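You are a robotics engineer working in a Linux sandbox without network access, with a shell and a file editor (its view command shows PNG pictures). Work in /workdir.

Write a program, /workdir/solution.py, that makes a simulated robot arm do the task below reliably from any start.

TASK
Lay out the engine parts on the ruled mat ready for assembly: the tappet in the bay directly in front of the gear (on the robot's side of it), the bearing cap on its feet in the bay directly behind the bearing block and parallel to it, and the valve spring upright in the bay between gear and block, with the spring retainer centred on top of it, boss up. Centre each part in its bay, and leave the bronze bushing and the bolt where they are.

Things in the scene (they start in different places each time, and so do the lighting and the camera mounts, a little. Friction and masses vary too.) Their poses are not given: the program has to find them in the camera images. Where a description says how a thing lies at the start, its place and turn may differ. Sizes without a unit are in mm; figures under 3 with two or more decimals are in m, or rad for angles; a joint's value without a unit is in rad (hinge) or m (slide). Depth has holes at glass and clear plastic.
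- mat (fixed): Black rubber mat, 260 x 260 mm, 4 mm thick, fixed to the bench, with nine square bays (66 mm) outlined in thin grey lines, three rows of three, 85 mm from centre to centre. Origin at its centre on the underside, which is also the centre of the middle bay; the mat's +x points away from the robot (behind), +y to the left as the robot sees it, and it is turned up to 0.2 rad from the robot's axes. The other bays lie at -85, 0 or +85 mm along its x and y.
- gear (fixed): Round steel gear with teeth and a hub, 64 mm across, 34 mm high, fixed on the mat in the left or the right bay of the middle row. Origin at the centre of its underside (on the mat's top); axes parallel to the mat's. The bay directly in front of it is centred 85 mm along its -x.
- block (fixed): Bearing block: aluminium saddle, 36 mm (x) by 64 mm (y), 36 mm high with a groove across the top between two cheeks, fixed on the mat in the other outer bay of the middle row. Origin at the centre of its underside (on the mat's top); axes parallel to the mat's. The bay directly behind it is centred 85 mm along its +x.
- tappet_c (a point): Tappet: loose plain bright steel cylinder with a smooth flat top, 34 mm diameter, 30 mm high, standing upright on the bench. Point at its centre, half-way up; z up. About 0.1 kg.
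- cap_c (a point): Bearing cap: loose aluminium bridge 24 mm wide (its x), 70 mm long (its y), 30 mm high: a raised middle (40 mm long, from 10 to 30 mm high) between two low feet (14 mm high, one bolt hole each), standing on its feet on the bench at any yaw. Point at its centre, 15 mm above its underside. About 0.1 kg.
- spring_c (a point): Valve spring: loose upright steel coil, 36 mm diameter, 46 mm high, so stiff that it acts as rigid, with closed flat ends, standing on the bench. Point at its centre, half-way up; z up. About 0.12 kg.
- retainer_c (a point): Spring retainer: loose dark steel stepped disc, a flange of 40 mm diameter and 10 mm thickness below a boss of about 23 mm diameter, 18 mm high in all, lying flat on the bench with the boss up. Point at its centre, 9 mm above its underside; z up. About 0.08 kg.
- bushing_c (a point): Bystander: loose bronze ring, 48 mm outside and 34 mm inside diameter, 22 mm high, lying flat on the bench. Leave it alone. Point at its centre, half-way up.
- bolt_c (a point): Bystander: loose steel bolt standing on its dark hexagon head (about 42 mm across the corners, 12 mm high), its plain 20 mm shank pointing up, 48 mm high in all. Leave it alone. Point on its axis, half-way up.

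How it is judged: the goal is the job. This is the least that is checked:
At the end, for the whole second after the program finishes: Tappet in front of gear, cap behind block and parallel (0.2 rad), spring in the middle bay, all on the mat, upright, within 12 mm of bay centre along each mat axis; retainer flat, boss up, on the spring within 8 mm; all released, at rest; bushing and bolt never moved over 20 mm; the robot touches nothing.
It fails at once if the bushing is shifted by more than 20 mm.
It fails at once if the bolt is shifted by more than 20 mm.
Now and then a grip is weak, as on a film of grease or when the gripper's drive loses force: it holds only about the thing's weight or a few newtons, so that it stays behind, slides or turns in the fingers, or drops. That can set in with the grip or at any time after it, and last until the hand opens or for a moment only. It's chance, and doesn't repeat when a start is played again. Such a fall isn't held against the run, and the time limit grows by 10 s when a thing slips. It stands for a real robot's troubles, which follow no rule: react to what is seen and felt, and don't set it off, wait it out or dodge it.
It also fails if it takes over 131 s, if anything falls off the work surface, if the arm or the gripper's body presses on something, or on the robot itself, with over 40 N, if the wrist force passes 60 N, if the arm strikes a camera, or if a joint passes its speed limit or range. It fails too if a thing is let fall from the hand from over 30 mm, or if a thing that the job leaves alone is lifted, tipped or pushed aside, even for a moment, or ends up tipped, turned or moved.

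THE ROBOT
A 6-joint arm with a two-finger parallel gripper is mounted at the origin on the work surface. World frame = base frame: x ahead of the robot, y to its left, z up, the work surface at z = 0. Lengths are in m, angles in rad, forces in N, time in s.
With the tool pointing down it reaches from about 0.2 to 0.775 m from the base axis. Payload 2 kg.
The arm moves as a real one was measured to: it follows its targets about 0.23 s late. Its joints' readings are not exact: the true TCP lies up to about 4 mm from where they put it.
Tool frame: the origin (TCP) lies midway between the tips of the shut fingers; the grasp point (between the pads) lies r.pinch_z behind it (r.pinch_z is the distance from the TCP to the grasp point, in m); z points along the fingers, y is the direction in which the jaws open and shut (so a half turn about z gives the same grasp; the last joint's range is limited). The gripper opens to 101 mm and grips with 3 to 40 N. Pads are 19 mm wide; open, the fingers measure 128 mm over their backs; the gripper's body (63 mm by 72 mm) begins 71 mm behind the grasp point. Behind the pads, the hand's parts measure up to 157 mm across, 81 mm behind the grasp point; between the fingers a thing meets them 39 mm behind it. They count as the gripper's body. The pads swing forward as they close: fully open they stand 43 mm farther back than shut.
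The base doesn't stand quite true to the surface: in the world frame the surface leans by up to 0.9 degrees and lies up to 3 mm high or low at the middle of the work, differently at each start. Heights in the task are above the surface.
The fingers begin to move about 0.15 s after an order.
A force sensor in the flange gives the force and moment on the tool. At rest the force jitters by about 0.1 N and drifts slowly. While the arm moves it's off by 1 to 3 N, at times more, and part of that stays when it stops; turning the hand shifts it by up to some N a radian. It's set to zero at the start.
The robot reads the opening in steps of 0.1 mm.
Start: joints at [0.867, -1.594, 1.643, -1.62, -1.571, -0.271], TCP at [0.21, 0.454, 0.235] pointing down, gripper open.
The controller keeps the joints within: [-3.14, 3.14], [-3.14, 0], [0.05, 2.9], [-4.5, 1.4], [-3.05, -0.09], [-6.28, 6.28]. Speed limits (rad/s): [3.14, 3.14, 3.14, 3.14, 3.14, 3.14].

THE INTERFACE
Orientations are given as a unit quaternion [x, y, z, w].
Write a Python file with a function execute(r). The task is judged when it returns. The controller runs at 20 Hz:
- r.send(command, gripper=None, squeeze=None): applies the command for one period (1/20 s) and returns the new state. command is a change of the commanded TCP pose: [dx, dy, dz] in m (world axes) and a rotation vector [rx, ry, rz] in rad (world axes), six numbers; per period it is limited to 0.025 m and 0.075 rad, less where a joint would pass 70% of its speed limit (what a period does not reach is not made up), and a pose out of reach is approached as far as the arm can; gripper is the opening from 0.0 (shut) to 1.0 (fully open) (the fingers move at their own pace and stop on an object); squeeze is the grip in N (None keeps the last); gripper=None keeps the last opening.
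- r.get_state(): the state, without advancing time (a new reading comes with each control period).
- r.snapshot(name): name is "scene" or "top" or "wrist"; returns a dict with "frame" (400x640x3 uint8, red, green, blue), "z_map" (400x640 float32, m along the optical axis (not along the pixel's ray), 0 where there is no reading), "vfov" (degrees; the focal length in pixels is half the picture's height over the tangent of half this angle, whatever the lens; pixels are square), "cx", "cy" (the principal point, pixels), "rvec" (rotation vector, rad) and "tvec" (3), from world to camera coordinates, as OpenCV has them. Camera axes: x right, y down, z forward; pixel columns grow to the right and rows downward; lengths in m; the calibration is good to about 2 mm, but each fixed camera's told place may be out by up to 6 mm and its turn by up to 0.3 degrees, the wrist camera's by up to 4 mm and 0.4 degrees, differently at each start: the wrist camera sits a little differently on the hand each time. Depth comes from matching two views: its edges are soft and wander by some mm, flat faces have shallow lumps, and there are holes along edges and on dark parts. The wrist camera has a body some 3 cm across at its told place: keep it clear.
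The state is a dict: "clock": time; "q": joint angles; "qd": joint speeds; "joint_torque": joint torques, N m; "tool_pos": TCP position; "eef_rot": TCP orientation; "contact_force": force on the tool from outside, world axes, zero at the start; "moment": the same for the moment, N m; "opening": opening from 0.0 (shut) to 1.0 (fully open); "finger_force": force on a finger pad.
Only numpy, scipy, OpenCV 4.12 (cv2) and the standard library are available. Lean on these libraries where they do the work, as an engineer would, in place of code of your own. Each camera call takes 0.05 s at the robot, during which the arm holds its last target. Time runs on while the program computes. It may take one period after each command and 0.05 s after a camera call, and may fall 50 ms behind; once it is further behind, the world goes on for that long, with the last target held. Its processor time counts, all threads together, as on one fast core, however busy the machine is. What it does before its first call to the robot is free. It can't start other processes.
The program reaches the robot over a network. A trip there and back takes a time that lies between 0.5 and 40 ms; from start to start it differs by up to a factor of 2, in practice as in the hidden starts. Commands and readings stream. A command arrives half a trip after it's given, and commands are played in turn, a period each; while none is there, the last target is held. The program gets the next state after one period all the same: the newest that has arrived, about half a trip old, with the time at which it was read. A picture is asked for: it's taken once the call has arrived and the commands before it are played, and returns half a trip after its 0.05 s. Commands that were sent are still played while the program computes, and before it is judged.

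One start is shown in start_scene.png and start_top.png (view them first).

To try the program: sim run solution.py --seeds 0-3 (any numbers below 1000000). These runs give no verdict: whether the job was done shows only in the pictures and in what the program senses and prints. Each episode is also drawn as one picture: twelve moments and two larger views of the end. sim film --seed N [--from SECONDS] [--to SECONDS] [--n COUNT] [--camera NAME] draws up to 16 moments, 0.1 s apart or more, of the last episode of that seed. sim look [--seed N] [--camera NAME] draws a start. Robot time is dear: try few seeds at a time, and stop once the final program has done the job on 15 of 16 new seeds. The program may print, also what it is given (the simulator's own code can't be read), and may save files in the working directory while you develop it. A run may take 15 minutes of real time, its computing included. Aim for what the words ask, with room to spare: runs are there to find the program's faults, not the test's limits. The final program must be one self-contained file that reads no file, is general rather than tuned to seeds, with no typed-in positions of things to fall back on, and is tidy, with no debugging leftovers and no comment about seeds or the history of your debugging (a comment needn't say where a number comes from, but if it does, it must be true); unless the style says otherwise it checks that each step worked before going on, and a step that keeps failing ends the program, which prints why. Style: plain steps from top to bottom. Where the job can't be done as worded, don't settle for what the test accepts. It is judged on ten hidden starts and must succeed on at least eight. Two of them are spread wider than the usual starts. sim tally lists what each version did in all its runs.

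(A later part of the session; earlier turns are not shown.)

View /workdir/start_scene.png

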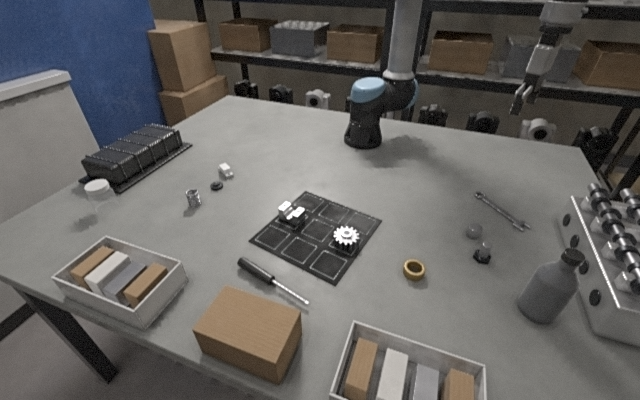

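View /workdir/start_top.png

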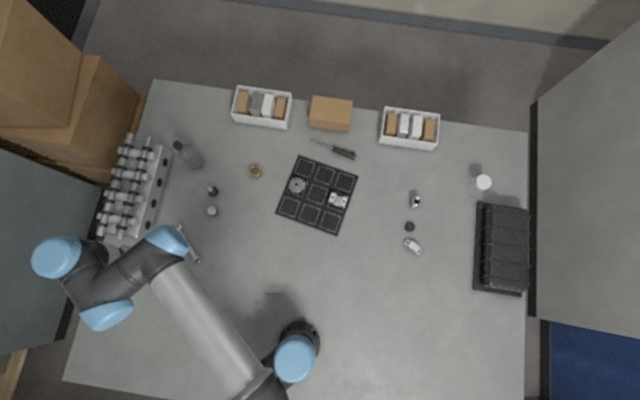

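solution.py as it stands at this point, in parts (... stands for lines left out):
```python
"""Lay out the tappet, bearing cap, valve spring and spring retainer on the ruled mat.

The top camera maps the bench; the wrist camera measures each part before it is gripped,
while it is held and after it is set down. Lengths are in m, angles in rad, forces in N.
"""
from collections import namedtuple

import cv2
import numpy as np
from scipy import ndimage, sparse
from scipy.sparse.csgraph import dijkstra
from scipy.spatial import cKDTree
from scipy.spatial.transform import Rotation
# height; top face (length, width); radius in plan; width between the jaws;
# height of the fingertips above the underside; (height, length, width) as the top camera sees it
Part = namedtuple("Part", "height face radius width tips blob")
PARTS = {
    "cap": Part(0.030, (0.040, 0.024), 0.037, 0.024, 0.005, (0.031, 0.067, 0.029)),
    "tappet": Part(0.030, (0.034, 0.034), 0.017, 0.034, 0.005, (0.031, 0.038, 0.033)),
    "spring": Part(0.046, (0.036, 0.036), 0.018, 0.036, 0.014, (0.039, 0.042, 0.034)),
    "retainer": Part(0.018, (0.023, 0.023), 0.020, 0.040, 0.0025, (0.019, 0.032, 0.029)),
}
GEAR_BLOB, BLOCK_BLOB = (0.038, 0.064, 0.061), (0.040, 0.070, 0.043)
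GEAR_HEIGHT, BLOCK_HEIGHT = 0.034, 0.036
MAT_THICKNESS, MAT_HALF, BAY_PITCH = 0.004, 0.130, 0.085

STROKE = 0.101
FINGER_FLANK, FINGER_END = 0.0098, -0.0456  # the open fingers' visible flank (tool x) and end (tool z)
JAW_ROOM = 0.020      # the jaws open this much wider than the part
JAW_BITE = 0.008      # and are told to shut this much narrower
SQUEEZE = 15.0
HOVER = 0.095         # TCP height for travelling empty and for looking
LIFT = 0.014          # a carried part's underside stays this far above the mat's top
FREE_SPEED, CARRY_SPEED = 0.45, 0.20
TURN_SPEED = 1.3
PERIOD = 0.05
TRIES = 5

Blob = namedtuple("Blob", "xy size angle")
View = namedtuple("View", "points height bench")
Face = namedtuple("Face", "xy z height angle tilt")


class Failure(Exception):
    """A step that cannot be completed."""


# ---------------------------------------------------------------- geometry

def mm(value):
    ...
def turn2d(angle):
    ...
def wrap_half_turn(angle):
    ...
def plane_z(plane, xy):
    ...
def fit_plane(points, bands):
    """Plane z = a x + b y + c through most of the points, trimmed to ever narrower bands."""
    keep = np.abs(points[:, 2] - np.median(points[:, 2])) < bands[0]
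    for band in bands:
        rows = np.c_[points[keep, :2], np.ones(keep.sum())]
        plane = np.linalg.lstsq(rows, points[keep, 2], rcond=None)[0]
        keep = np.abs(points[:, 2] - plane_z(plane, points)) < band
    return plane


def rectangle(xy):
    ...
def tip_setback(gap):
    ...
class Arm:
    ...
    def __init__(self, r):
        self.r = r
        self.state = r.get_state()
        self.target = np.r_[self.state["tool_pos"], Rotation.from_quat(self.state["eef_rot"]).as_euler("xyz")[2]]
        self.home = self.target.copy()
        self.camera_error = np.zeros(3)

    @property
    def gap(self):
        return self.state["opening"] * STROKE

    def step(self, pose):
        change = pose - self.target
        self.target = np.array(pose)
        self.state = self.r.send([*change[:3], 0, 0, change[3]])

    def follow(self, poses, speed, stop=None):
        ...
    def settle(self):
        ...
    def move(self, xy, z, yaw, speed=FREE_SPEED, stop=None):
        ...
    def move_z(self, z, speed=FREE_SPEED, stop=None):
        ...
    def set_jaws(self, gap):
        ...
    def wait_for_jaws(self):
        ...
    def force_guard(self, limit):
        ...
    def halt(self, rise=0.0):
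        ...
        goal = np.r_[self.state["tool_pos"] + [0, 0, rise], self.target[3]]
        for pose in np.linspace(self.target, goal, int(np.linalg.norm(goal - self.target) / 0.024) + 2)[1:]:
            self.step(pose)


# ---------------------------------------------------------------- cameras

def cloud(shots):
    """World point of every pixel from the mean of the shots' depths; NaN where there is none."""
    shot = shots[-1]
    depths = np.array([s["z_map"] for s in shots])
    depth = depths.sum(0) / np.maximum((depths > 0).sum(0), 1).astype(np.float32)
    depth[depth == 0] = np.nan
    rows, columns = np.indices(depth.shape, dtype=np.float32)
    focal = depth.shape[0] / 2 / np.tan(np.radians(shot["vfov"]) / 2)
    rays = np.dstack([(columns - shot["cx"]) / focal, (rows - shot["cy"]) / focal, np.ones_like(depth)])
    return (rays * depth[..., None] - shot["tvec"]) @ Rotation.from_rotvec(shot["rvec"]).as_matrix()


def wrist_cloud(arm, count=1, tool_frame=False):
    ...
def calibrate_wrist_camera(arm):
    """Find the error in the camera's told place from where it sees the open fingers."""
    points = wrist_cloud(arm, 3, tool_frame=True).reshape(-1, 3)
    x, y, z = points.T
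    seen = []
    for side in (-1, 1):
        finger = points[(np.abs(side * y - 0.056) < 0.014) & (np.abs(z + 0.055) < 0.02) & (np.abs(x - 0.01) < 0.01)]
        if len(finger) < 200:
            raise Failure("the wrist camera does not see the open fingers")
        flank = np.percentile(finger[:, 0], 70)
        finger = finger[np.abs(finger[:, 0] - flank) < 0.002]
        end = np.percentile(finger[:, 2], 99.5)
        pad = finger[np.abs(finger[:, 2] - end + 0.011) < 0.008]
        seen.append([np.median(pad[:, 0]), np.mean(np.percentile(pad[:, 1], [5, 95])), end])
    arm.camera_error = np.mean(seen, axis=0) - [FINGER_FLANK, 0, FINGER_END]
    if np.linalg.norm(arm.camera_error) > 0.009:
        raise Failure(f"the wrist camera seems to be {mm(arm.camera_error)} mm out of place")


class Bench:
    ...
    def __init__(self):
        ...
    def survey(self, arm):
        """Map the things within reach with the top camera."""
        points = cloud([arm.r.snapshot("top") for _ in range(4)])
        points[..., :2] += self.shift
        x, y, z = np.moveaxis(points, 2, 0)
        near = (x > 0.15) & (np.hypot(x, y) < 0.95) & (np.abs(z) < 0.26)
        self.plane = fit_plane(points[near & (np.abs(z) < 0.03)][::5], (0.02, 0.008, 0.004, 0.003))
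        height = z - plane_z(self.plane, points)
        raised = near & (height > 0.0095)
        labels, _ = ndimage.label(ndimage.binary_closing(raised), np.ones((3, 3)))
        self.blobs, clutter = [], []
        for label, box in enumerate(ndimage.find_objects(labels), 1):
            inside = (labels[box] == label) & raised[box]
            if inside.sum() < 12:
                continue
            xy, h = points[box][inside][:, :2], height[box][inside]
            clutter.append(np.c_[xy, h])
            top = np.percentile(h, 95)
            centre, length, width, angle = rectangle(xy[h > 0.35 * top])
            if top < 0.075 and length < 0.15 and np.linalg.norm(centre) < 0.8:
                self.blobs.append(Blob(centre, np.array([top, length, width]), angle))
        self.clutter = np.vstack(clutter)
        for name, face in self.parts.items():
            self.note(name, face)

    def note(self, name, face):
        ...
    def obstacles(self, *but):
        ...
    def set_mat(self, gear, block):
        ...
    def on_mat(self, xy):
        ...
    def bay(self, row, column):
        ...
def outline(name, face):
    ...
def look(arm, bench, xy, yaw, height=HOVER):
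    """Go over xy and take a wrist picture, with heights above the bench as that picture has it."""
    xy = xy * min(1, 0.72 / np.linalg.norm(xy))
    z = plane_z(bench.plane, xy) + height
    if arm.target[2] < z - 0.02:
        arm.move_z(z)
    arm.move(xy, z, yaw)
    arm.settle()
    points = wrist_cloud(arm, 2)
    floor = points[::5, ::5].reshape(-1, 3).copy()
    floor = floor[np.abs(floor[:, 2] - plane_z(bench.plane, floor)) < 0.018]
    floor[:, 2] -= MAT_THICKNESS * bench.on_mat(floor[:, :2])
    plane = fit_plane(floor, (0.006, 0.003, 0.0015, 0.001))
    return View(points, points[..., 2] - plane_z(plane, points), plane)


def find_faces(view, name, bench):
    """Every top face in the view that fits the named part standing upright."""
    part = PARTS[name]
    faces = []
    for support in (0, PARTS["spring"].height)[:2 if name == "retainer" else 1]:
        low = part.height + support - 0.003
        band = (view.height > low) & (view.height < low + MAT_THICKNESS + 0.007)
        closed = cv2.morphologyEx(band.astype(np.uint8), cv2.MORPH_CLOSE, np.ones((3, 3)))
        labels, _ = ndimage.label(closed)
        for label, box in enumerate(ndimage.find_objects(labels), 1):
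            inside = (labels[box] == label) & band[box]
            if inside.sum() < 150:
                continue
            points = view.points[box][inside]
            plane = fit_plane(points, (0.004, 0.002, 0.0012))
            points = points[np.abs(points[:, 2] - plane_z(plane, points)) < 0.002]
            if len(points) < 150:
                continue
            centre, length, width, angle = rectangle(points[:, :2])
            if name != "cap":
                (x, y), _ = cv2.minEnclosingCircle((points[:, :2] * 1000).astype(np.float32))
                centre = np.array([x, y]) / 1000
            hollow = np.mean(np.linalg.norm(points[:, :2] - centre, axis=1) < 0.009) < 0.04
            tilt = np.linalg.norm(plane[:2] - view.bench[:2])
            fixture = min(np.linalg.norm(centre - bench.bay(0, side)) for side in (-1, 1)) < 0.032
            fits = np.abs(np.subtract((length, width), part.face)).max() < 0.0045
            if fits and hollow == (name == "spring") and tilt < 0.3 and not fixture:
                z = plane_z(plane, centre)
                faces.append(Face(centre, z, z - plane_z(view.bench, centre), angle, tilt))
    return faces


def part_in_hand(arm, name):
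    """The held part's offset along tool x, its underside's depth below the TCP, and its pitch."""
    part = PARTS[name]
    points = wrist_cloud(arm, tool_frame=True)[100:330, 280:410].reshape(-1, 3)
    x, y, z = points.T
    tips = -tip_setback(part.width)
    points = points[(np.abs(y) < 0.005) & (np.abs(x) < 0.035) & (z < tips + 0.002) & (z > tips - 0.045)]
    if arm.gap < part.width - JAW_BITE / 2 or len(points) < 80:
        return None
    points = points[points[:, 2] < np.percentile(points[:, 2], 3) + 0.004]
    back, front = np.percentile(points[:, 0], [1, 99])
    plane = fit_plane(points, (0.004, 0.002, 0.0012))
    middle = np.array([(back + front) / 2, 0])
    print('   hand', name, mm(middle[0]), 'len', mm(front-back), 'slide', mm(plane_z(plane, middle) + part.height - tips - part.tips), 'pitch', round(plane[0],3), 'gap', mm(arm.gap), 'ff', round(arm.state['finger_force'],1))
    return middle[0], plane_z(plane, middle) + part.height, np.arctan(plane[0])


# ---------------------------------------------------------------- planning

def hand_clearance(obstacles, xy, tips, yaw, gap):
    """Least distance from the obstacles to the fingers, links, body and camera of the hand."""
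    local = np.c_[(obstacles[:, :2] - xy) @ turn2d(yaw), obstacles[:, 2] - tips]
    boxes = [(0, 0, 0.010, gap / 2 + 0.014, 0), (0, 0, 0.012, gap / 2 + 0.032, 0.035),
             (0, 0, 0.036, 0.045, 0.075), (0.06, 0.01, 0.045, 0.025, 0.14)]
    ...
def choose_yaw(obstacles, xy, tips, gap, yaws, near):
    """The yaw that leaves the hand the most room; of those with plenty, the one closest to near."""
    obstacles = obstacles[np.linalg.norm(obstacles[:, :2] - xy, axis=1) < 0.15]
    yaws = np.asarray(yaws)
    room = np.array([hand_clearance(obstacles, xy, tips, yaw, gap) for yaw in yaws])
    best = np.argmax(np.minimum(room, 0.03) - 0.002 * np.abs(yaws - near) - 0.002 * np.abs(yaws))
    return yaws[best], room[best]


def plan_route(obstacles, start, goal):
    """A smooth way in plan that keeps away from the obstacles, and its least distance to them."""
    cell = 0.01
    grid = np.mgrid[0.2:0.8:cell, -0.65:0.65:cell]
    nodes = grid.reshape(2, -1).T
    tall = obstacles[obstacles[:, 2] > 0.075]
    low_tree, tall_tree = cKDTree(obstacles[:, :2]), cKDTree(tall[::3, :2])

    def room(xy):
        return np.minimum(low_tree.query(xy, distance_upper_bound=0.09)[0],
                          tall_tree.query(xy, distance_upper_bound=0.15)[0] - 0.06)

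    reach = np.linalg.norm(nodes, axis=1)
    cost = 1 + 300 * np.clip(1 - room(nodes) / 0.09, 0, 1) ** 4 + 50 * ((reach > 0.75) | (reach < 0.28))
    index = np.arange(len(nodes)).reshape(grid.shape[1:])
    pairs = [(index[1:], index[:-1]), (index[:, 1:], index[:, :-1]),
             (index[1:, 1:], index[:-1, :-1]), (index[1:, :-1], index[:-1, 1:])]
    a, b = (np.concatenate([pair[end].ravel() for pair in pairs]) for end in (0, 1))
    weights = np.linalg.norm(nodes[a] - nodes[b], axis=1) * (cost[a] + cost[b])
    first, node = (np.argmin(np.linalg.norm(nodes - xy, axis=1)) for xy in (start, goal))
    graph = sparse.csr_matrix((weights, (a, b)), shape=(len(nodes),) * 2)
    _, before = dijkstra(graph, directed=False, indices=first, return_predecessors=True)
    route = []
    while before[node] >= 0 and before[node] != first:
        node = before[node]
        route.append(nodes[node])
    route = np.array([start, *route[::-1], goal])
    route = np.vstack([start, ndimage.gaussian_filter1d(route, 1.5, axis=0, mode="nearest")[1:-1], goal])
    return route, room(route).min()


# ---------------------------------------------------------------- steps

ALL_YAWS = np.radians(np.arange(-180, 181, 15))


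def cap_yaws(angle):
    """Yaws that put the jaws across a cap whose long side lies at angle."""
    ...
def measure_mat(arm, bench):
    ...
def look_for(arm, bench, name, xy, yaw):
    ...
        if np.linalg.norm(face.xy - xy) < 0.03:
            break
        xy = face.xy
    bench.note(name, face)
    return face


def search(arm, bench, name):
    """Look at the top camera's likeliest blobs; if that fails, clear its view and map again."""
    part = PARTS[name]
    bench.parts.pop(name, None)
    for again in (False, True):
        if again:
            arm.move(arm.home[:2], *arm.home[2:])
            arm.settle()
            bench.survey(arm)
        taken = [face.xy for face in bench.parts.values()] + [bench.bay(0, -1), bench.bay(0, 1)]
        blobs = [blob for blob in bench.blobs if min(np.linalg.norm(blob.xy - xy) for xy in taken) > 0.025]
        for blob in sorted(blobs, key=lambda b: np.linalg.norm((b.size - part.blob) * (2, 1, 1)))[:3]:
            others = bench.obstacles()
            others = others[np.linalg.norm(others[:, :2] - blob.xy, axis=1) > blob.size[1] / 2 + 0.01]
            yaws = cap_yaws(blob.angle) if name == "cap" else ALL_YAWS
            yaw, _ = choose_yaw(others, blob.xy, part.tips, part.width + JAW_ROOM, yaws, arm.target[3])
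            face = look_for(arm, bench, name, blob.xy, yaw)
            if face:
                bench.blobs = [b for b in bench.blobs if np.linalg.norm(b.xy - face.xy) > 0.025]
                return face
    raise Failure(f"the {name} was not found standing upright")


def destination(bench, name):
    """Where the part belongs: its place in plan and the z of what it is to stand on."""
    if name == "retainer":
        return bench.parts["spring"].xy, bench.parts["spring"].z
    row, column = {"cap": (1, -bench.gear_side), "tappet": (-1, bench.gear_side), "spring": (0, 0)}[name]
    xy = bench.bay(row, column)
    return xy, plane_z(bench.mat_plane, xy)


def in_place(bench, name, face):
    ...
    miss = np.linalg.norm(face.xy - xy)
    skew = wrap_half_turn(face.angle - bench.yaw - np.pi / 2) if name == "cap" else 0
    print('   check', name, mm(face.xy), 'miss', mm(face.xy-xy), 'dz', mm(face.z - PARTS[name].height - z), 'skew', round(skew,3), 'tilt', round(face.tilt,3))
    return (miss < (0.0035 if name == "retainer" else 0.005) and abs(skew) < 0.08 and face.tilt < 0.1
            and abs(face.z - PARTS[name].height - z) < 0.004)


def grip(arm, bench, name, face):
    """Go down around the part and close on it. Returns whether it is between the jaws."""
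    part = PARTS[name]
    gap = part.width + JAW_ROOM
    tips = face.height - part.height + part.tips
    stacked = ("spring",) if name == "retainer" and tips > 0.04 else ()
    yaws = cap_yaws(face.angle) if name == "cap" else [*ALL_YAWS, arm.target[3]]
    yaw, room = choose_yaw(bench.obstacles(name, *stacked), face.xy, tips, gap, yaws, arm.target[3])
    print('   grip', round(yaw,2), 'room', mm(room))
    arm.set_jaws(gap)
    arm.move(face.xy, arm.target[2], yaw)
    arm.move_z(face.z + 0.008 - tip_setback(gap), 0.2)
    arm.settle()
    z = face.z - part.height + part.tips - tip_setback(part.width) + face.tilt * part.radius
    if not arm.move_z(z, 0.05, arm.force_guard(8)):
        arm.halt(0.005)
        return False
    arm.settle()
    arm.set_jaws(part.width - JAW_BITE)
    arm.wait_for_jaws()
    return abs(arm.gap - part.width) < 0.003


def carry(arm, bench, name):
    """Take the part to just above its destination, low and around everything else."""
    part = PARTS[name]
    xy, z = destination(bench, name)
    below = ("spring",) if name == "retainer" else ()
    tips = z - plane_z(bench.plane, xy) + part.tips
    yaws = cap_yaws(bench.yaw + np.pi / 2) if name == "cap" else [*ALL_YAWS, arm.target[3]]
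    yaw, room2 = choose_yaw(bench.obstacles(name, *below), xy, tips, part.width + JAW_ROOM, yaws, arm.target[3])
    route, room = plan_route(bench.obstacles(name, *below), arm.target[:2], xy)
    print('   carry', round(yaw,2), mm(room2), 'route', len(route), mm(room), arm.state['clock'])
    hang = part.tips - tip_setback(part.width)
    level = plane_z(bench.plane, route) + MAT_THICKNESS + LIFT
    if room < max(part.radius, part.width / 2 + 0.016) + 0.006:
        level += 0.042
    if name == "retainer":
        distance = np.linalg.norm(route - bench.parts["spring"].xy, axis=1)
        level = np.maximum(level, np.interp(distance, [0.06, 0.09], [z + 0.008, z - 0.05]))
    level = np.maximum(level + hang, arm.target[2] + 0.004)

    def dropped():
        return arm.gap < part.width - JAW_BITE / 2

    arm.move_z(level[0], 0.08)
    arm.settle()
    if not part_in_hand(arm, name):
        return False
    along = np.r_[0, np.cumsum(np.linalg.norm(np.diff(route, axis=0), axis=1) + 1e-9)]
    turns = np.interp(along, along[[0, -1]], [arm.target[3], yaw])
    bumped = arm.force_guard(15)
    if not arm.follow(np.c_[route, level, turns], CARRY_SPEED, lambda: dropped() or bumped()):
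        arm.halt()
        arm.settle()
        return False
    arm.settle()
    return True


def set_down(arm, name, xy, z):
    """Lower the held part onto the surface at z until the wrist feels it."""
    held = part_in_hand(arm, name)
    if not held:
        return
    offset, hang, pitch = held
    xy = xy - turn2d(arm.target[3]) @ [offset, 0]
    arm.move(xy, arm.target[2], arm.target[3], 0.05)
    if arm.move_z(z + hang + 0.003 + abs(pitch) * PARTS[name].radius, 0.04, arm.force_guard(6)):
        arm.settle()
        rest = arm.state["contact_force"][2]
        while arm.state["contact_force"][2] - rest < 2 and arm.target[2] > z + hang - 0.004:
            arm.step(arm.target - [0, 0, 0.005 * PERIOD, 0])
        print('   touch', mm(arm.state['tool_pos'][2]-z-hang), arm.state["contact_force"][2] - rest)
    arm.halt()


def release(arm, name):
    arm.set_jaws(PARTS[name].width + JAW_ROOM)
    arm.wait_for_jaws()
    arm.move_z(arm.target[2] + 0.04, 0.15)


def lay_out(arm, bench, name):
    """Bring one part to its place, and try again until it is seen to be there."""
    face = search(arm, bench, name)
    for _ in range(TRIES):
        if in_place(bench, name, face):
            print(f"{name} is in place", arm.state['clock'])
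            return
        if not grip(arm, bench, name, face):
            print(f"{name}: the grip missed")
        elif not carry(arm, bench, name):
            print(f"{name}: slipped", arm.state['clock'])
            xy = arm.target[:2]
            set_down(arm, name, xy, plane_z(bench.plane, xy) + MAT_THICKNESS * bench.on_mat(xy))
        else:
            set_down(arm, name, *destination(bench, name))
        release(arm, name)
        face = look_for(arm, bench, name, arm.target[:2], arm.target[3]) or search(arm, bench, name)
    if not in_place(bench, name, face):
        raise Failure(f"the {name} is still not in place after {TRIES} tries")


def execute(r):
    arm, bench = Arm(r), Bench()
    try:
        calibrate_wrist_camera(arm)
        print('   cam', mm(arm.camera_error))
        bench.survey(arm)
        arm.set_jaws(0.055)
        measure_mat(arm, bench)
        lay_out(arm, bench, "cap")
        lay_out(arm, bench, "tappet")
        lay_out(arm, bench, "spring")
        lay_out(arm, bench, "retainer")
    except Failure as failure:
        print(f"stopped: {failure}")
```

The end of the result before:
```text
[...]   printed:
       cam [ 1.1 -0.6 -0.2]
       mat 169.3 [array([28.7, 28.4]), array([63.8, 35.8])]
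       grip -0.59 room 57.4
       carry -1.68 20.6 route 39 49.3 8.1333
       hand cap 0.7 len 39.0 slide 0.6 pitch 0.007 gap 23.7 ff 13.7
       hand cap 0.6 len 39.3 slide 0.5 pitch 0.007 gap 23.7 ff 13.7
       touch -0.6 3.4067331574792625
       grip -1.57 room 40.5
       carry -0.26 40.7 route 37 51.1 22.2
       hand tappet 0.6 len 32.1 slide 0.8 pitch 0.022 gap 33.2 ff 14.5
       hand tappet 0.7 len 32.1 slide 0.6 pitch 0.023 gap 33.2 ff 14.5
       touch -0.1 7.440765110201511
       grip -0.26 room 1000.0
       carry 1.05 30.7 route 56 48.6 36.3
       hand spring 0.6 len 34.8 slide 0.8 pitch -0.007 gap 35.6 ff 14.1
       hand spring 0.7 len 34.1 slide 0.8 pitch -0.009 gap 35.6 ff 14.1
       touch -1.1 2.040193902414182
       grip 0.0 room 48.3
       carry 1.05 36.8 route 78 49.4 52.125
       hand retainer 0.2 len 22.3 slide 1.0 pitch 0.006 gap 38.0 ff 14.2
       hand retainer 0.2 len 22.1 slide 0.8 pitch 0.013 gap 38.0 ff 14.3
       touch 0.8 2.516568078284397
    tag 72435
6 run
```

```bash
cd /workdir; python3 - <<'E'
s=open('solution.py').read()
def rep(a,b):
    global s
    assert s.count(a)==1,(s.count(a),a); s=s.replace(a,b)
def between(a,b,new):
    global s
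    i=s.index(a); j=s.index(b,i) if b else len(s); s=s[:i]+new+s[j:]
rep('0.020, 0.040, 0.0025','0.020, 0.039, 0.0025')
rep('''"xy z height angle tilt")
''','''"xy z height angle tilt")
Hold = namedtuple("Hold", "offset hang pitch")
''')
rep('''LIFT = 0.014          # a carried part's underside stays this far above the mat's top
''','''LIFT = 0.013          # a carried part's underside stays this far above the mat and what it passes over
TALL = 0.075          # anything taller is given a wide berth and never passed over
''')
rep("FREE_SPEED, CARRY_SPEED = 0.45, 0.20","FREE_SPEED, CARRY_SPEED = 0.45, 0.22")
rep('''    for band in bands:
        rows = np.c_[points[keep, :2], np.ones(keep.sum())]
''','''    plane = np.array([0, 0, np.median(points[:, 2])])
    for band in bands:
        if keep.sum() < 10:
            break
        rows = np.c_[points[keep, :2], np.ones(keep.sum())]
''')
rep("        self.camera_error = np.zeros(3)\n","        self.camera_axes = self.camera_place = self.camera_error = None  # in the tool frame\n")
between("def cloud(shots):","    x, y, z = points.T\n    seen",'''def camera_points(shots):
    """Camera-frame point of every pixel from the mean of the shots' depths; NaN where there is none."""
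    shot = shots[-1]
    depths = np.array([s["z_map"] for s in shots])
    depth = depths.sum(0) / np.maximum((depths > 0).sum(0), 1).astype(np.float32)
    depth[depth == 0] = np.nan
    rows, columns = np.indices(depth.shape, dtype=np.float32)
    focal = float(depth.shape[0] / 2 / np.tan(np.radians(shot["vfov"]) / 2))
    return np.dstack([(columns - shot["cx"]) / focal * depth, (rows - shot["cy"]) / focal * depth, depth])


def world_points(shots):
    return (camera_points(shots) - shots[-1]["tvec"]) @ Rotation.from_rotvec(shots[-1]["rvec"]).as_matrix()


def calibrate_wrist_camera(arm):
    """Find the camera's true place on the hand from where it sees the open fingers."""
    shots = [arm.r.snapshot("wrist") for _ in range(3)]
    world_to_camera = Rotation.from_rotvec(shots[-1]["rvec"]).as_matrix()
    arm.camera_axes = world_to_camera @ arm.axes
    told = (-np.asarray(shots[-1]["tvec"]) @ world_to_camera - arm.state["tool_pos"]) @ arm.axes
    points = camera_points(shots).reshape(-1, 3) @ arm.camera_axes + told
''')
rep('''mm out of place")
''','''mm out of place")
    arm.camera_place = told - arm.camera_error
''')
rep('''    def step(self, pose):''','''    @property
    def axes(self):
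        return Rotation.from_quat(self.state["eef_rot"]).as_matrix()

    def step(self, pose):''')
rep('points = cloud([arm.r.snapshot("top")','points = world_points([arm.r.snapshot("top")')
rep('points = wrist_cloud(arm, 2)','points = world_points([arm.r.snapshot("wrist") for _ in range(2)]) - arm.axes @ arm.camera_error')
rep("if top < 0.075 and length < 0.15 and","if top < TALL and length < 0.15 and width > 0.012 and")
between("def part_in_hand","# ---------------------------------------------------------------- planning",'''def jaws_empty(arm, name):
    return arm.gap < PARTS[name].width - JAW_BITE / 2


def part_in_hand(arm, name):
    """The held part's offset along tool x, its lowest point's depth below the TCP and its pitch, or None."""
    part = PARTS[name]
    points = camera_points([arm.r.snapshot("wrist")])[80:340, 280:410].reshape(-1, 3)
    points = points @ arm.camera_axes + arm.camera_place
    x, y, z = points.T
    tips = -tip_setback(part.width)
    points = points[(np.abs(y) < 0.005) & (np.abs(x) < 0.035) & (z < tips + 0.002) & (z > tips - 0.045)]
    if jaws_empty(arm, name) or len(points) < 80:
        return None
    points = points[points[:, 2] < np.percentile(points[:, 2], 3) + 0.004]
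    plane = fit_plane(points, (0.004, 0.002, 0.0012))
    pitch = np.arctan(plane[0])
    ends = np.percentile(points[:, 0], [1, 99])
    top = np.min(ends * plane[0] + plane[2])
    hang = top + part.height * np.cos(pitch) + (part.face[0] / 2 + part.radius) * abs(np.sin(pitch))
    print('   hand', name, mm(ends.mean()), 'len', mm(np.ptp(ends)), 'slide', mm(hang - tips - part.tips), 'pitch', round(pitch,3), 'gap', mm(arm.gap), 'ff', round(arm.state['finger_force'],1), arm.state['clock'])
    return Hold(ends.mean(), hang, pitch)


def has_slipped(arm, name, first):
    """Whether the part has left the hand, or slid or turned in it, since the first hold."""
    now = part_in_hand(arm, name)
    return now is None or now.hang - first.hang > 0.004 or abs(now.pitch - first.pitch) > 0.15


''')
rep('''keeps away from the obstacles, and its least distance to them."""''','''keeps away from the obstacles."""''')
between("    tall = obstacles[obstacles[:, 2] > 0.075]","    reach = ",'''    tall = obstacles[obstacles[:, 2] > TALL]
    room = np.minimum(cKDTree(obstacles[:, :2]).query(nodes, distance_upper_bound=0.09)[0],
                      cKDTree(tall[::3, :2]).query(nodes, distance_upper_bound=0.15)[0] - 0.06)
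''')
rep("room(nodes) / 0.09","room / 0.09")
between("    route = np.vstack([start, ndimage","# ---------------------------------------------------------------- steps",'''    return np.vstack([start, ndimage.gaussian_filter1d(route, 1.5, axis=0, mode="nearest")[1:-1], goal])


def route_heights(obstacles, route, radius):
    """Height of what must be cleared along the route: the mat, or anything that comes within radius."""
    low = obstacles[obstacles[:, 2] < TALL]
    near = cKDTree(low[:, :2]).query_ball_point(route, radius)
    heights = [low[rows, 2].max(initial=MAT_THICKNESS) for rows in near]
    return ndimage.maximum_filter1d(heights, 5, mode="nearest")


''')
between("def search(","def destination",'''def search(arm, bench, name, count):
    """Look at up to count of the top camera's blobs, the likeliest first. Returns the part or None."""
    part = PARTS[name]
    taken = [face.xy for face in bench.parts.values()] + [bench.bay(0, -1), bench.bay(0, 1)]
    blobs = [blob for blob in bench.blobs if min(np.linalg.norm(blob.xy - xy) for xy in taken) > 0.025]
    for blob in sorted(blobs, key=lambda b: np.linalg.norm((b.size - part.blob) * (2, 1, 1)))[:count]:
        others = bench.obstacles()
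        others = others[np.linalg.norm(others[:, :2] - blob.xy, axis=1) > blob.size[1] / 2 + 0.01]
        yaws = cap_yaws(blob.angle) if name == "cap" else ALL_YAWS
        yaw = choose_yaw(others, blob.xy, part.tips, part.width + JAW_ROOM, yaws, arm.target[3])
        face = look_for(arm, bench, name, blob.xy, yaw)
        if face:
            bench.blobs = [b for b in bench.blobs if np.linalg.norm(b.xy - face.xy) > 0.025]
            return face
    return None


def find(arm, bench, name, xy=None):
    """Find the part: at xy, or where it was last seen, or on the map; failing that, on a fresh map."""
    last = bench.parts.pop(name, None)
    if last:
        face = look_for(arm, bench, name, last.xy if xy is None else xy, arm.target[3])
    else:
        face = search(arm, bench, name, 3)
    if not face:
        print(f"{name}: not where it was expected, mapping the bench again")
        arm.move(arm.home[:2], *arm.home[2:])
        arm.settle()
        bench.survey(arm)
        face = search(arm, bench, name, 7)
    if not face:
        raise Failure(f"the {name} was not found standing upright")
    return face


''')
rep("    return yaws[best], room[best]","    print('   yaw',round(yaws[best],2),'room',mm(room[best]))\n    return yaws[best]")
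between("def grip(",None,'''def grip(arm, bench, name, face):
    """Go down around the part and close on it. Returns how it is held, or None."""
    part = PARTS[name]
    gap = part.width + JAW_ROOM
    yaws = cap_yaws(face.angle) if name == "cap" else [*ALL_YAWS, arm.target[3]]
    yaw = choose_yaw(bench.obstacles(name), face.xy, face.height - part.height + part.tips, gap, yaws, arm.target[3])
    arm.set_jaws(gap)
    arm.move(face.xy, arm.target[2], yaw)
    arm.move_z(face.z + 0.008 - tip_setback(gap), 0.2)
    arm.settle()
    z = face.z - part.height + part.tips - tip_setback(part.width) + face.tilt * part.radius
    if not arm.move_z(z, 0.05, arm.force_guard(8)):
        arm.halt(0.005)
        return None
    arm.settle()
    arm.set_jaws(part.width - JAW_BITE)
    arm.wait_for_jaws()
    return part_in_hand(arm, name) if arm.gap < part.width + 0.005 else None


def carry(arm, bench, name, hold):
    """Take the part to just above its destination. Returns False, having stopped, if it slips or bumps."""
    part = PARTS[name]
    xy, z = destination(bench, name)
    obstacles = bench.obstacles(name)
    yaws = cap_yaws(bench.yaw + np.pi / 2) if name == "cap" else [*ALL_YAWS, arm.target[3]]
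    tips = z - plane_z(bench.plane, xy) + part.tips
    yaw = choose_yaw(obstacles, xy, tips, part.width + JAW_ROOM, yaws, arm.target[3])
    route = plan_route(obstacles, arm.target[:2], xy)
    radius = max(part.radius, part.width / 2 + 0.014) + 0.011
    levels = plane_z(bench.plane, route) + route_heights(obstacles, route, radius) + LIFT + hold.hang
    levels[-1] = max(levels[-1], z + LIFT + hold.hang)
    along = np.r_[0, np.cumsum(np.linalg.norm(np.diff(route, axis=0), axis=1) + 1e-9)]
    turns = np.interp(along, along[[0, -1]], [arm.target[3], yaw])
    print('   carry', len(route), mm(route_heights(obstacles, route, radius)).astype(int).tolist()[::3], arm.state['clock'])

    arm.move_z(levels[0], 0.08)
    arm.settle()
    if has_slipped(arm, name, hold):
        return False

    bumped = arm.force_guard(15)
    periods = itertools.count(1)

    def trouble():
        watch = next(periods) % 7 == 0 and np.linalg.norm(arm.state["tool_pos"][:2] - xy) > 0.07
        return jaws_empty(arm, name) or bumped() or (watch and has_slipped(arm, name, hold))

    arrived = arm.follow(np.c_[route, levels, turns], CARRY_SPEED, trouble)
    if not arrived:
        arm.halt()
    arm.settle()
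    return arrived


def set_down(arm, name, xy, z):
    """Lower the part, if it is still held, onto the surface at z until the wrist feels it."""
    hold = part_in_hand(arm, name)
    if not hold:
        return
    arm.move(xy - turn2d(arm.target[3]) @ [hold.offset, 0], arm.target[2], arm.target[3], 0.05)
    pressed = arm.force_guard(6)
    if not arm.move_z(min(z + hold.hang + 0.003, arm.target[2]), 0.03, lambda: pressed() or jaws_empty(arm, name)):
        arm.halt(0.002)
        return
    arm.settle()
    rest = arm.state["contact_force"][2]
    while (arm.state["contact_force"][2] - rest < 3 and arm.target[2] > z + hold.hang - 0.005
           and not jaws_empty(arm, name)):
        arm.step(arm.target - [0, 0, 0.005 * PERIOD, 0])
    print('   touch', mm(arm.state['tool_pos'][2]-z-hold.hang), arm.state["contact_force"][2] - rest)
    arm.halt()


def release(arm, name):
    arm.set_jaws(PARTS[name].width + JAW_ROOM)
    arm.wait_for_jaws()
    arm.move_z(arm.target[2] + 0.04, 0.15)


def lay_out(arm, bench, name):
    """Bring one part to its place, and try again until it is seen to be there."""
    face = find(arm, bench, name)
    for _ in range(TRIES):
        if in_place(bench, name, face):
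            return
        hold = grip(arm, bench, name, face)
        if not hold:
            print(f"{name}: the grip missed")
        elif carry(arm, bench, name, hold):
            set_down(arm, name, *destination(bench, name))
        else:
            print(f"{name}: slipped or bumped on the way, setting it down to grip it again")
            here = arm.target[:2]
            set_down(arm, name, here, plane_z(bench.plane, here) + MAT_THICKNESS * bench.on_mat(here))
        release(arm, name)
        here = arm.target[:2]
        face = find(arm, bench, name, here)
        if name == "retainer" and face.height < PARTS["spring"].height and np.linalg.norm(here - bench.centre) < 0.07:
            print("retainer: fell close to the spring, checking the spring")
            lay_out(arm, bench, "spring")
            face = find(arm, bench, name)
    if not in_place(bench, name, face):
        raise Failure(f"the {name} is still not in place after {TRIES} tries")


def report(bench):
    for name, face in bench.parts.items():
        miss = (face.xy - destination(bench, name)[0]) @ turn2d(bench.yaw)
        print(f"{name} is in place, off centre by {mm(miss)} mm")


def execute(r):
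    arm, bench = Arm(r), Bench()
    try:
        # 1. Calibrate the wrist camera, map the bench and measure the mat.
        calibrate_wrist_camera(arm)
        bench.survey(arm)
        arm.set_jaws(0.055)
        measure_mat(arm, bench)

        # 2. Lay out the parts, the stack last.
        lay_out(arm, bench, "cap")
        lay_out(arm, bench, "tappet")
        lay_out(arm, bench, "spring")
        lay_out(arm, bench, "retainer")

        # 3. Look over the work and put right what has moved; the retainer's height vouches for the spring.
        lay_out(arm, bench, "cap")
        lay_out(arm, bench, "tappet")
        lay_out(arm, bench, "retainer")
        report(bench)
    except Failure as failure:
        print(f"stopped: {failure}")
''')
rep("from collections import","import itertools\nfrom collections import")
open('solution.py','w').write(s)
E
cat > inj.txt <<'E'

_execute = execute
def execute(r):
    import pickle
    log, pics = [], []
    rng = np.random.default_rng()
    class W:
        pinch_z = r.pinch_z
        done = set(); t0 = None; g = 1.0; on = False
        def get_state(s): return r.get_state()
        def send(s, c, gripper=None, squeeze=None):
            st = r.get_state(); t = st['clock']
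            if gripper is not None:
                s.t0 = None; s.on = False; s.g = gripper; key = round(gripper * 101)
                if gripper < .33 and key not in s.done:
                    s.done.add(key); s.t0 = t + rng.uniform(2.3, 5.0); s.dur = rng.choice([.15, .3, 99])
            elif s.t0 and not s.on and t > s.t0:
                s.on = True; gripper = st['opening'] + .012; print('  INJECT', round(t, 2), s.dur, mm(st['tool_pos']))
            elif s.on and t > s.t0 + s.dur:
                gripper = s.g; s.t0 = None; s.on = False
            st = r.send(c, gripper=gripper, squeeze=squeeze); log.append(st); return st
        def snapshot(s, n):
            p = r.snapshot(n); pics.append((n, p, r.get_state())); return p
    try:
        _execute(W())
    finally:
        tag = int(pics[0][1]['frame'].sum()) % 100000
        print('tag', tag)
        pickle.dump((log, pics), open(f'd/i_{tag}.pkl', 'wb'))
E
cat solution.py inj.txt > inj.py; sim run inj.py --seeds 8-10 > o.txt; awk '/ hand /{ if ($8+0>2.5 || $8+0<-1.5) print; next} {print}' o.txt | grep -v -e yaw -e carry
```

```text
seed 8: stopped at 101.10 s: the program stopped with an error, or used up its computing time (101.1 s, 0.68 s of it while the program computed)
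  peaks (forces smoothed over 0.04 s; joint_speed as a share of its limit): {'wrist_N': 22.62, 'joint_speed': 0.69}
  printed:
    Traceback (most recent call last):
      File "/workdir/inj.py", line 680, in execute
        pickle.dump((log, pics), open(f'd/i_{tag}.pkl', 'wb'))
        ~~~~~~~~~~~^^^^^^^^^^^^^^^^^^^^^^^^^^^^^^^^^^^^^^^^^^^
    OSError: [Errno 27] File too large
       mat 170.2 [array([29.1, 28.3]), array([64.5, 36. ])]
       check cap [ 335.7 -309.5] miss [-339.4 -214.1] dz -2.2 skew -0.538 tilt 0.002
      INJECT 11.86 0.3 [ 628.5 -238.3   21.1]
    cap: slipped or bumped on the way, setting it down to grip it again
       touch -0.7 3.564174445740586
       check cap [ 669.9 -199.1] miss [  -5.3 -103.7] dz -4.9 skew -0.115 tilt 0.003
       touch -1.3 5.270272266490641
       check cap [675.6 -96.2] miss [ 0.5 -0.8] dz -1.0 skew -0.004 tilt 0.007
       check tappet [513.1 452.6] miss [ 26.3 398.6] dz -4.4 skew 0 tilt 0.012
      INJECT 36.76 0.15 [509.8 297.7  19. ]
    tappet: slipped or bumped on the way, setting it down to grip it again
       touch -0.3 4.557055507032362
       check tappet [497.3 239.5] miss [ 10.4 185.4] dz -3.7 skew 0 tilt 0.01
       touch 0.5 9.301838969284582
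       check tappet [486.8  53. ] miss [-0.1 -1.1] dz 0.8 skew 0 tilt 0.008
       check spring [578.8 200.9] miss [ -2.2 221.6] dz -5.2 skew 0 tilt 0.005
      INJECT 61.97 99.0 [580.5 -21.1  27.3]
       touch -3.8 0.24035881027071931
       check spring [579.7 -20.9] miss [-1.3 -0.2] dz -0.8 skew 0 tilt 0.009
       check retainer [ 576.5 -386.6] miss [  -3.3 -365.8] dz -49.3 skew 0 tilt 0.01
      INJECT 75.03 99.0 [ 520.7 -212.5   16.2]
    retainer: slipped or bumped on the way, setting it down to grip it again
       check retainer [ 490.6 -156.5] miss [ -89.1 -135.7] dz -44.4 skew 0 tilt 0.004
    retainer: slipped or bumped on the way, setting it down to grip it again
       check retainer [ 490.6 -157.6] miss [ -89.1 -136.7] dz -44.6 skew 0 tilt 0.017
       touch 0.2 4.563693414595833
       check retainer [579.5 -21.9] miss [-0.3 -1. ] dz 0.7 skew 0 tilt 0.025
       check cap [675.  -96.9] miss [-0.1 -1.5] dz -1.1 skew 0.008 tilt 0.007
       check tappet [486.5  53.2] miss [-0.3 -0.9] dz 0.8 skew 0 tilt 0.013
       check retainer [579.7 -22. ] miss [-0.  -1.1] dz 0.6 skew 0 tilt 0.024
    spring is in place, off centre by [-1.3 -0.1] mm
    cap is in place, off centre by [-0.3 -1.4] mm
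    tappet is in place, off centre by [-0.4 -0.9] mm
    retainer is in place, off centre by [-0.1 -1.1] mm
    tag 63192
seed 9: stopped at 102.25 s: the program stopped with an error, or used up its computing time (102.25 s, 0.19 s of it while the program computed)
  peaks (forces smoothed over 0.04 s; joint_speed as a share of its limit): {'wrist_N': 15.41, 'joint_speed': 0.56}
  printed:
    Traceback (most recent call last):
      File "/workdir/inj.py", line 680, in execute
        pickle.dump((log, pics), open(f'd/i_{tag}.pkl', 'wb'))
        ~~~~~~~~~~~^^^^^^^^^^^^^^^^^^^^^^^^^^^^^^^^^^^^^^^^^^^
    OSError: [Errno 27] File too large
       mat 168.6 [array([28.3, 28.2]), array([63.7, 35.5])]
       check cap [480.9 393.4] miss [-168.7  573.9] dz -6.9 skew 0.547 tilt 0.009
      INJECT 12.21 99.0 [603.1 117.8  21.1]
    cap: slipped or bumped on the way, setting it down to grip it again
       touch -3.8 0.6502451301662604
       check cap [639.1  77.1] miss [-10.5 257.7] dz -6.9 skew 0.218 tilt 0.004
       touch -2.3 3.024116667641617
       check cap [ 649.4 -181. ] miss [-0.1 -0.4] dz -1.7 skew 0.002 tilt 0.011
       check tappet [ 505.8 -514.5] miss [  44. -484.] dz -1.8 skew 0 tilt 0.003
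      INJECT 38.86 99.0 [ 427.5 -158.9   22.4]
       touch -3.8 0.4457878027207119
       check tappet [455.9 -29.8] miss [-5.9  0.6] dz 0.7 skew 0 tilt 0.007
       touch -0.1 4.925930892009807
       check tappet [461.9 -30.7] miss [ 0.1 -0.3] dz 0.8 skew 0 tilt 0.008
       check spring [401.  338.7] miss [-154.7  444.2] dz -5.9 skew 0 tilt 0.002
      INJECT 62.19 0.3 [468.7 262.6  28.1]
    spring: slipped or bumped on the way, setting it down to grip it again
       touch -1.6 4.016508064227933
       check spring [494.2 237.6] miss [-61.5 343.1] dz -6.4 skew 0 tilt 0.008
       touch -1.8 3.4227520837278074
       check spring [ 556.  -106.3] miss [ 0.3 -0.8] dz -1.2 skew 0 tilt 0.004
       check retainer [ 481.3 -379. ] miss [ -74.7 -272.7] dz -47.3 skew 0 tilt 0.014
      INJECT 88.71 99.0 [364.5 -68.8  19.6]
       touch -1.8 3.1615077309398734
       check retainer [ 556. -107.] miss [-0.1 -0.7] dz 0.5 skew 0 tilt 0.031
       check cap [ 650.3 -181.1] miss [ 0.8 -0.5] dz -1.7 skew 0.004 tilt 0.01
       check tappet [461.5 -30.9] miss [-0.3 -0.4] dz 0.7 skew 0 tilt 0.01
       check retainer [ 556.  -106.9] miss [-0.  -0.6] dz 0.5 skew 0 tilt 0.023
    spring is in place, off centre by [ 0.3 -0.8] mm
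    cap is in place, off centre by [ 0.7 -0.6] mm
    tappet is in place, off centre by [-0.3 -0.4] mm
    retainer is in place, off centre by [-0.1 -0.6] mm
    tag 62704
seed 10: stopped at 82.01 s: the program stopped with an error, or used up its computing time (82.01 s, 0.59 s of it while the program computed)
  peaks (forces smoothed over 0.04 s; joint_speed as a share of its limit): {'wrist_N': 21.51, 'joint_speed': 0.6}
  printed:
    Traceback (most recent call last):
      File "/workdir/inj.py", line 680, in execute
        pickle.dump((log, pics), open(f'd/i_{tag}.pkl', 'wb'))
        ~~~~~~~~~~~^^^^^^^^^^^^^^^^^^^^^^^^^^^^^^^^^^^^^^^^^^^
    OSError: [Errno 27] File too large
       mat 169.4 [array([28.8, 28.8]), array([63.5, 35.3])]
       check cap [ 495.8 -346.9] miss [-163.9 -475.8] dz -6.1 skew -0.096 tilt 0.005
      INJECT 11.22 0.3 [ 626.  -287.7   18.9]
    cap: slipped or bumped on the way, setting it down to grip it again
       check cap [ 636.1 -263.6] miss [ -23.7 -392.5] dz -7.4 skew -0.053 tilt 0.01
       touch -1.6 5.0265014802979255
       check cap [659.9 128.5] miss [ 0.1 -0.4] dz -1.3 skew 0.021 tilt 0.003
       check tappet [ 528.8 -248.7] miss [  60.9 -232.8] dz -5.7 skew 0 tilt 0.003
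      INJECT 38.13 0.3 [467.7 -16.   21.8]
       check tappet [467.9 -16.2] miss [ 0.  -0.3] dz 0.7 skew 0 tilt 0.002
       check spring [579.2 235.8] miss [ 15.4 179.3] dz -4.3 skew 0 tilt 0.005
      INJECT 49.67 0.15 [504.9  72.7  30.8]
       touch -1.3 4.230145285159422
       check spring [564.4  57.4] miss [0.6 0.9] dz -1.0 skew 0 tilt 0.004
       check retainer [ 453.1 -220. ] miss [-111.3 -277.4] dz -49.4 skew 0 tilt 0.007
      INJECT 62.9 0.3 [407.5  53.2  20.5]
    retainer: slipped or bumped on the way, setting it down to grip it again
       check retainer [448.1  76.8] miss [-116.3   19.4] dz -43.7 skew 0 tilt 0.002
       touch 0.1 5.12824035813279
       check retainer [565.4  57.7] miss [1.  0.3] dz 0.6 skew 0 tilt 0.036
       check cap [660.3 129.1] miss [0.5 0.2] dz -1.4 skew 0.008 tilt 0.006
       check tappet [467.9 -16.1] miss [ 0.  -0.1] dz 0.7 skew 0 tilt 0.003
       check retainer [565.   57.8] miss [0.6 0.4] dz 0.6 skew 0 tilt 0.024
    spring is in place, off centre by [0.4 1. ] mm
    cap is in place, off centre by [0.5 0.3] mm
    tappet is in place, off centre by [ 0.  -0.1] mm
    retainer is in place, off centre by [0.6 0.5] mm
    tag 12625
seed 8 drawn, picture: /workdir/pics/film_22_8.png
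seed 9 drawn, picture: /workdir/pics/film_22_9.png
seed 10 drawn, picture: /workdir/pics/film_22_10.png
3 run
```

```bash
cd /workdir; rm d/i_*; grep -n -A9 'INJECT 38.86' o.txt; grep -A22 'INJECT 75.03' o.txt; grep -A7 'INJECT 12.21' o.txt; grep -A6 'INJECT 36.76' o.txt; grep carry o.txt; grep room o.txt | awk '{print $4}' | sort -n | head -5
python3 - <<'E'
import re,numpy as np,collections
d=collections.defaultdict(list)
for l in open('o.txt'):
    if ' hand ' in l:
        w=l.split(); 
        if float(w[6])<3.5: d[w[1]].append([float(w[i]) for i in (2,4,6,8,10)])
np.set_printoptions(precision=3,suppress=True)
for k,v in d.items(): print(k,len(v),np.min(v,0),np.max(v,0))
E
cat > off2.py <<'E'
import pickle,glob,numpy as np,collections
src=open('solution.py').read().replace("            if fits and hollow","            LOG.append((name,len(points),length,width,np.mean(np.linalg.norm(points[:, :2] - centre, axis=1) < 0.009),tilt,plane_z(plane,centre)-plane_z(view.bench,centre),fixture))\n            if fits and hollow")
LOG=[];exec(src)
np.set_printoptions(precision=3,suppress=True,linewidth=150)
for f in glob.glob('d/r_*'):
    log,pics=pickle.load(open(f,'rb'))
    for i in range(7,len(pics)-1):
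        if pics[i][2]['tool_pos'][2]>.08 and pics[i][2]['opening']>.4 and pics[i+1][2]['clock']-pics[i][2]['clock']<.3:
            P=world_points([pics[i][1],pics[i+1][1]]);fl=P[::5,::5].reshape(-1,3);fl=fl[abs(fl[:,2])<.02];pl=fit_plane(fl,(.006,.003,.0015,.001))
            class B:
                def bay(s,a,b): return np.array([9,9])
            h=P[...,2]-plane_z(pl,P); 
            if np.percentile(h[abs(h)<.01],3)<-.003: pl[2]-=.004;h=h+.004
            P2=P.copy(); h[np.linalg.norm(P[...,:2]-pics[i][2]['tool_pos'][:2],axis=2)>.04]=0
            for n in PARTS: find_faces(View(P,h,pl),n,B())
for n in PARTS:
    a=np.array([l[1:7] for l in LOG if l[0]==n]);a[:,[1,2,5]]*=1000;e=abs(a[:,1:3]-np.array(PARTS[n].face)*1000).max(1)
    print(n,(e<4.5).sum(),a[e<4.5].min(0),a[e<4.5].max(0));print(' near misses',a[(e>=4.5)&(e<8)][:6])
E
python3 off2.py
```

```text
168:      INJECT 38.86 99.0 [ 427.5 -158.9   22.4]
169-       hand tappet -0.3 len 31.4 slide 0.8 pitch 0.009 gap 33.1 ff 14.8 38.9583
170-       hand tappet -6.5 len 31.7 slide 14.4 pitch -0.003 gap 34.3 ff 0.5 39.9917
171-       touch -3.8 0.4457878027207119
172-       check tappet [455.9 -29.8] miss [-5.9  0.6] dz 0.7 skew 0 tilt 0.007
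173-       yaw -0.26 room 41.7
174-       hand tappet -0.7 len 32.0 slide 0.9 pitch 0.008 gap 33.2 ff 12.8 48.0417
175-       yaw -0.26 room 35.9
176-       carry 2 [4] 48.0417
177-       hand tappet -0.3 len 31.2 slide 0.9 pitch 0.007 gap 33.1 ff 14.0 49.025
      INJECT 75.03 99.0 [ 520.7 -212.5   16.2]
       hand retainer 0.1 len 21.7 slide 0.7 pitch 0.027 gap 38.0 ff 14.3 75.1333
    retainer: slipped or bumped on the way, setting it down to grip it again
       check retainer [ 490.6 -156.5] miss [ -89.1 -135.7] dz -44.4 skew 0 tilt 0.004
       yaw -0.26 room 52.6
       hand retainer 0.1 len 21.7 slide 0.7 pitch 0.019 gap 38.2 ff 12.8 82.2417
       yaw -0.26 room 2.4
       carry 22 [4, 4, 4, 4, 4, 49, 49, 49] 82.2417
    retainer: slipped or bumped on the way, setting it down to grip it again
       check retainer [ 490.6 -157.6] miss [ -89.1 -136.7] dz -44.6 skew 0 tilt 0.017
       yaw -0.26 room 52.9
       hand retainer -0.3 len 21.6 slide 0.5 pitch 0.007 gap 38.2 ff 12.9 89.1333
       yaw -0.26 room 2.4
       carry 22 [4, 4, 4, 4, 4, 49, 49, 49] 89.1333
       hand retainer -0.4 len 22.0 slide 1.0 pitch 0.025 gap 38.0 ff 14.3 90.1167
       hand retainer 0.0 len 21.4 slide 0.8 pitch 0.014 gap 38.0 ff 14.3 90.5583
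       hand retainer -0.3 len 21.9 slide 0.8 pitch 0.015 gap 38.0 ff 14.3 90.9917
       hand retainer 0.0 len 21.5 slide 0.8 pitch 0.015 gap 38.0 ff 14.3 91.425
       hand retainer -0.1 len 21.7 slide 1.0 pitch 0.023 gap 38.0 ff 14.3 92.4583
       touch 0.2 4.563693414595833
       check retainer [579.5 -21.9] miss [-0.3 -1. ] dz 0.7 skew 0 tilt 0.025
       check cap [675.  -96.9] miss [-0.1 -1.5] dz -1.1 skew 0.008 tilt 0.007
       check tappet [486.5  53.2] miss [-0.3 -0.9] dz 0.8 skew 0 tilt 0.013
      INJECT 12.21 99.0 [603.1 117.8  21.1]
       hand cap -4.0 len 38.9 slide 19.7 pitch -0.009 gap 24.8 ff 0.4 12.5083
    cap: slipped or bumped on the way, setting it down to grip it again
       hand cap 4.0 len 39.4 slide 19.5 pitch -0.006 gap 24.8 ff 0.1 13.2917
       touch -3.8 0.6502451301662604
       check cap [639.1  77.1] miss [-10.5 257.7] dz -6.9 skew 0.218 tilt 0.004
       yaw -1.24 room 55.5
       hand cap -0.1 len 39.4 slide 1.1 pitch -0.007 gap 23.6 ff 14.4 20.95
      INJECT 36.76 0.15 [509.8 297.7  19. ]
       hand tappet 1.6 len 32.1 slide 18.3 pitch 0.014 gap 32.5 ff 13.5 37.1083
    tappet: slipped or bumped on the way, setting it down to grip it again
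       hand tappet 1.0 len 32.4 slide 18.0 pitch 0.012 gap 33.1 ff 6.8 37.9417
       touch -0.3 4.557055507032362
       check tappet [497.3 239.5] miss [ 10.4 185.4] dz -3.7 skew 0 tilt 0.01
       yaw 0.0 room 54.8
       carry 44 [4, 4, 4, 4, 4, 4, 4, 4, 4, 4, 4, 4, 4, 4, 4] 8.5583
       carry 11 [4, 4, 4, 4] 20.9
       carry 43 [4, 4, 4, 4, 4, 4, 4, 4, 4, 4, 4, 4, 4, 4, 4] 34.3833
       carry 22 [4, 4, 4, 4, 4, 4, 4, 4] 45.05
       carry 30 [4, 4, 4, 4, 4, 4, 4, 4, 4, 4] 57.7667
       carry 45 [4, 4, 4, 4, 4, 4, 4, 4, 4, 4, 4, 4, 49, 49, 49] 72.4083
       carry 22 [4, 4, 4, 4, 4, 49, 49, 49] 82.2417
       carry 22 [4, 4, 4, 4, 4, 49, 49, 49] 89.1333
       carry 60 [4, 4, 4, 4, 4, 4, 4, 4, 4, 4, 4, 4, 4, 4, 4, 4, 4, 4, 4, 4] 8.925
       carry 28 [4, 4, 4, 4, 4, 4, 4, 4, 4, 4] 20.95
       carry 55 [4, 4, 4, 4, 4, 4, 4, 4, 4, 4, 4, 4, 4, 4, 4, 4, 4, 4, 4] 34.8833
       carry 2 [4] 48.0417
       carry 51 [4, 4, 4, 4, 4, 4, 4, 4, 4, 4, 4, 4, 4, 4, 4, 4, 4] 60.0583
       carry 40 [4, 4, 4, 4, 4, 4, 4, 4, 4, 4, 4, 4, 4, 4] 70.625
       carry 89 [4, 4, 4, 4, 4, 4, 4, 4, 4, 4, 4, 4, 4, 4, 4, 4, 4, 4, 4, 4, 4, 4, 4, 4, 4, 4, 4, 49, 49, 49] 85.2167
       carry 56 [4, 4, 4, 4, 4, 4, 4, 4, 4, 4, 4, 4, 4, 4, 4, 4, 4, 4, 4] 8.7583
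       carry 40 [4, 4, 4, 4, 4, 4, 4, 4, 4, 4, 4, 4, 4, 4] 19.3333
       carry 27 [4, 4, 4, 4, 4, 4, 4, 4, 4] 34.3583
       carry 30 [4, 4, 4, 4, 4, 4, 4, 4, 4, 4] 46.5583
       carry 44 [4, 4, 4, 4, 4, 4, 4, 4, 4, 4, 4, 4, 49, 49, 49] 59.4833
       carry 12 [4, 4, 49, 49] 69.9417
2.2
2.3
2.3
2.4
2.4
cap 37 [-0.9   38.7    0.2   -0.009 23.6  ] [ 1.2   39.9    1.1    0.008 23.6  ]
tappet 28 [-0.7   31.2    0.4    0.004 33.1  ] [ 0.7   32.7    1.     0.018 33.4  ]
spring 26 [-1.4   33.8    0.3   -0.013 35.6  ] [ 0.5   36.2    1.1    0.011 35.6  ]
retainer 41 [-1.1   21.     0.4    0.007 37.9  ] [ 0.2   22.2    1.3    0.035 39.1  ]
cap 16 [1754.      39.443   22.097    0.284    0.002   29.852] [1898.      40.731   23.375    0.305    0.029   36.912]
 near misses [[1654.      32.068   31.578    0.319    0.001   29.943]
 [1765.      32.328   31.58     0.309    0.01    29.924]
 [1783.      32.868   31.502    0.305    0.015   32.142]
 [1735.      32.303   31.52     0.308    0.019   32.339]
 [1687.      32.24    31.979    0.306    0.005   29.993]
 [1725.      32.095   31.963    0.315    0.016   32.271]]
tappet 16 [1650.      31.756   30.9      0.303    0.001   29.91 ] [1783.      32.868   31.992    0.316    0.023   32.653]
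 near misses []
spring 16 [755.     33.567  32.922   0.      0.004  44.601] [914.     34.566  34.103   0.      0.012  51.51 ]
 near misses []
retainer 16 [275.     21.29   20.175   0.44    0.003  17.059] [1019.      25.666   24.893    0.709    0.312   66.61 ]
 near misses [[745.     23.016  17.198   0.654   0.04   21.324]
 [771.     23.988  16.758   0.655   0.077  20.115]
 [687.     24.454  17.543   0.686   0.048  16.153]
 [731.     24.394  16.2     0.684   0.044  16.186]
 [722.     23.767  17.528   0.659   0.061  17.801]]
```

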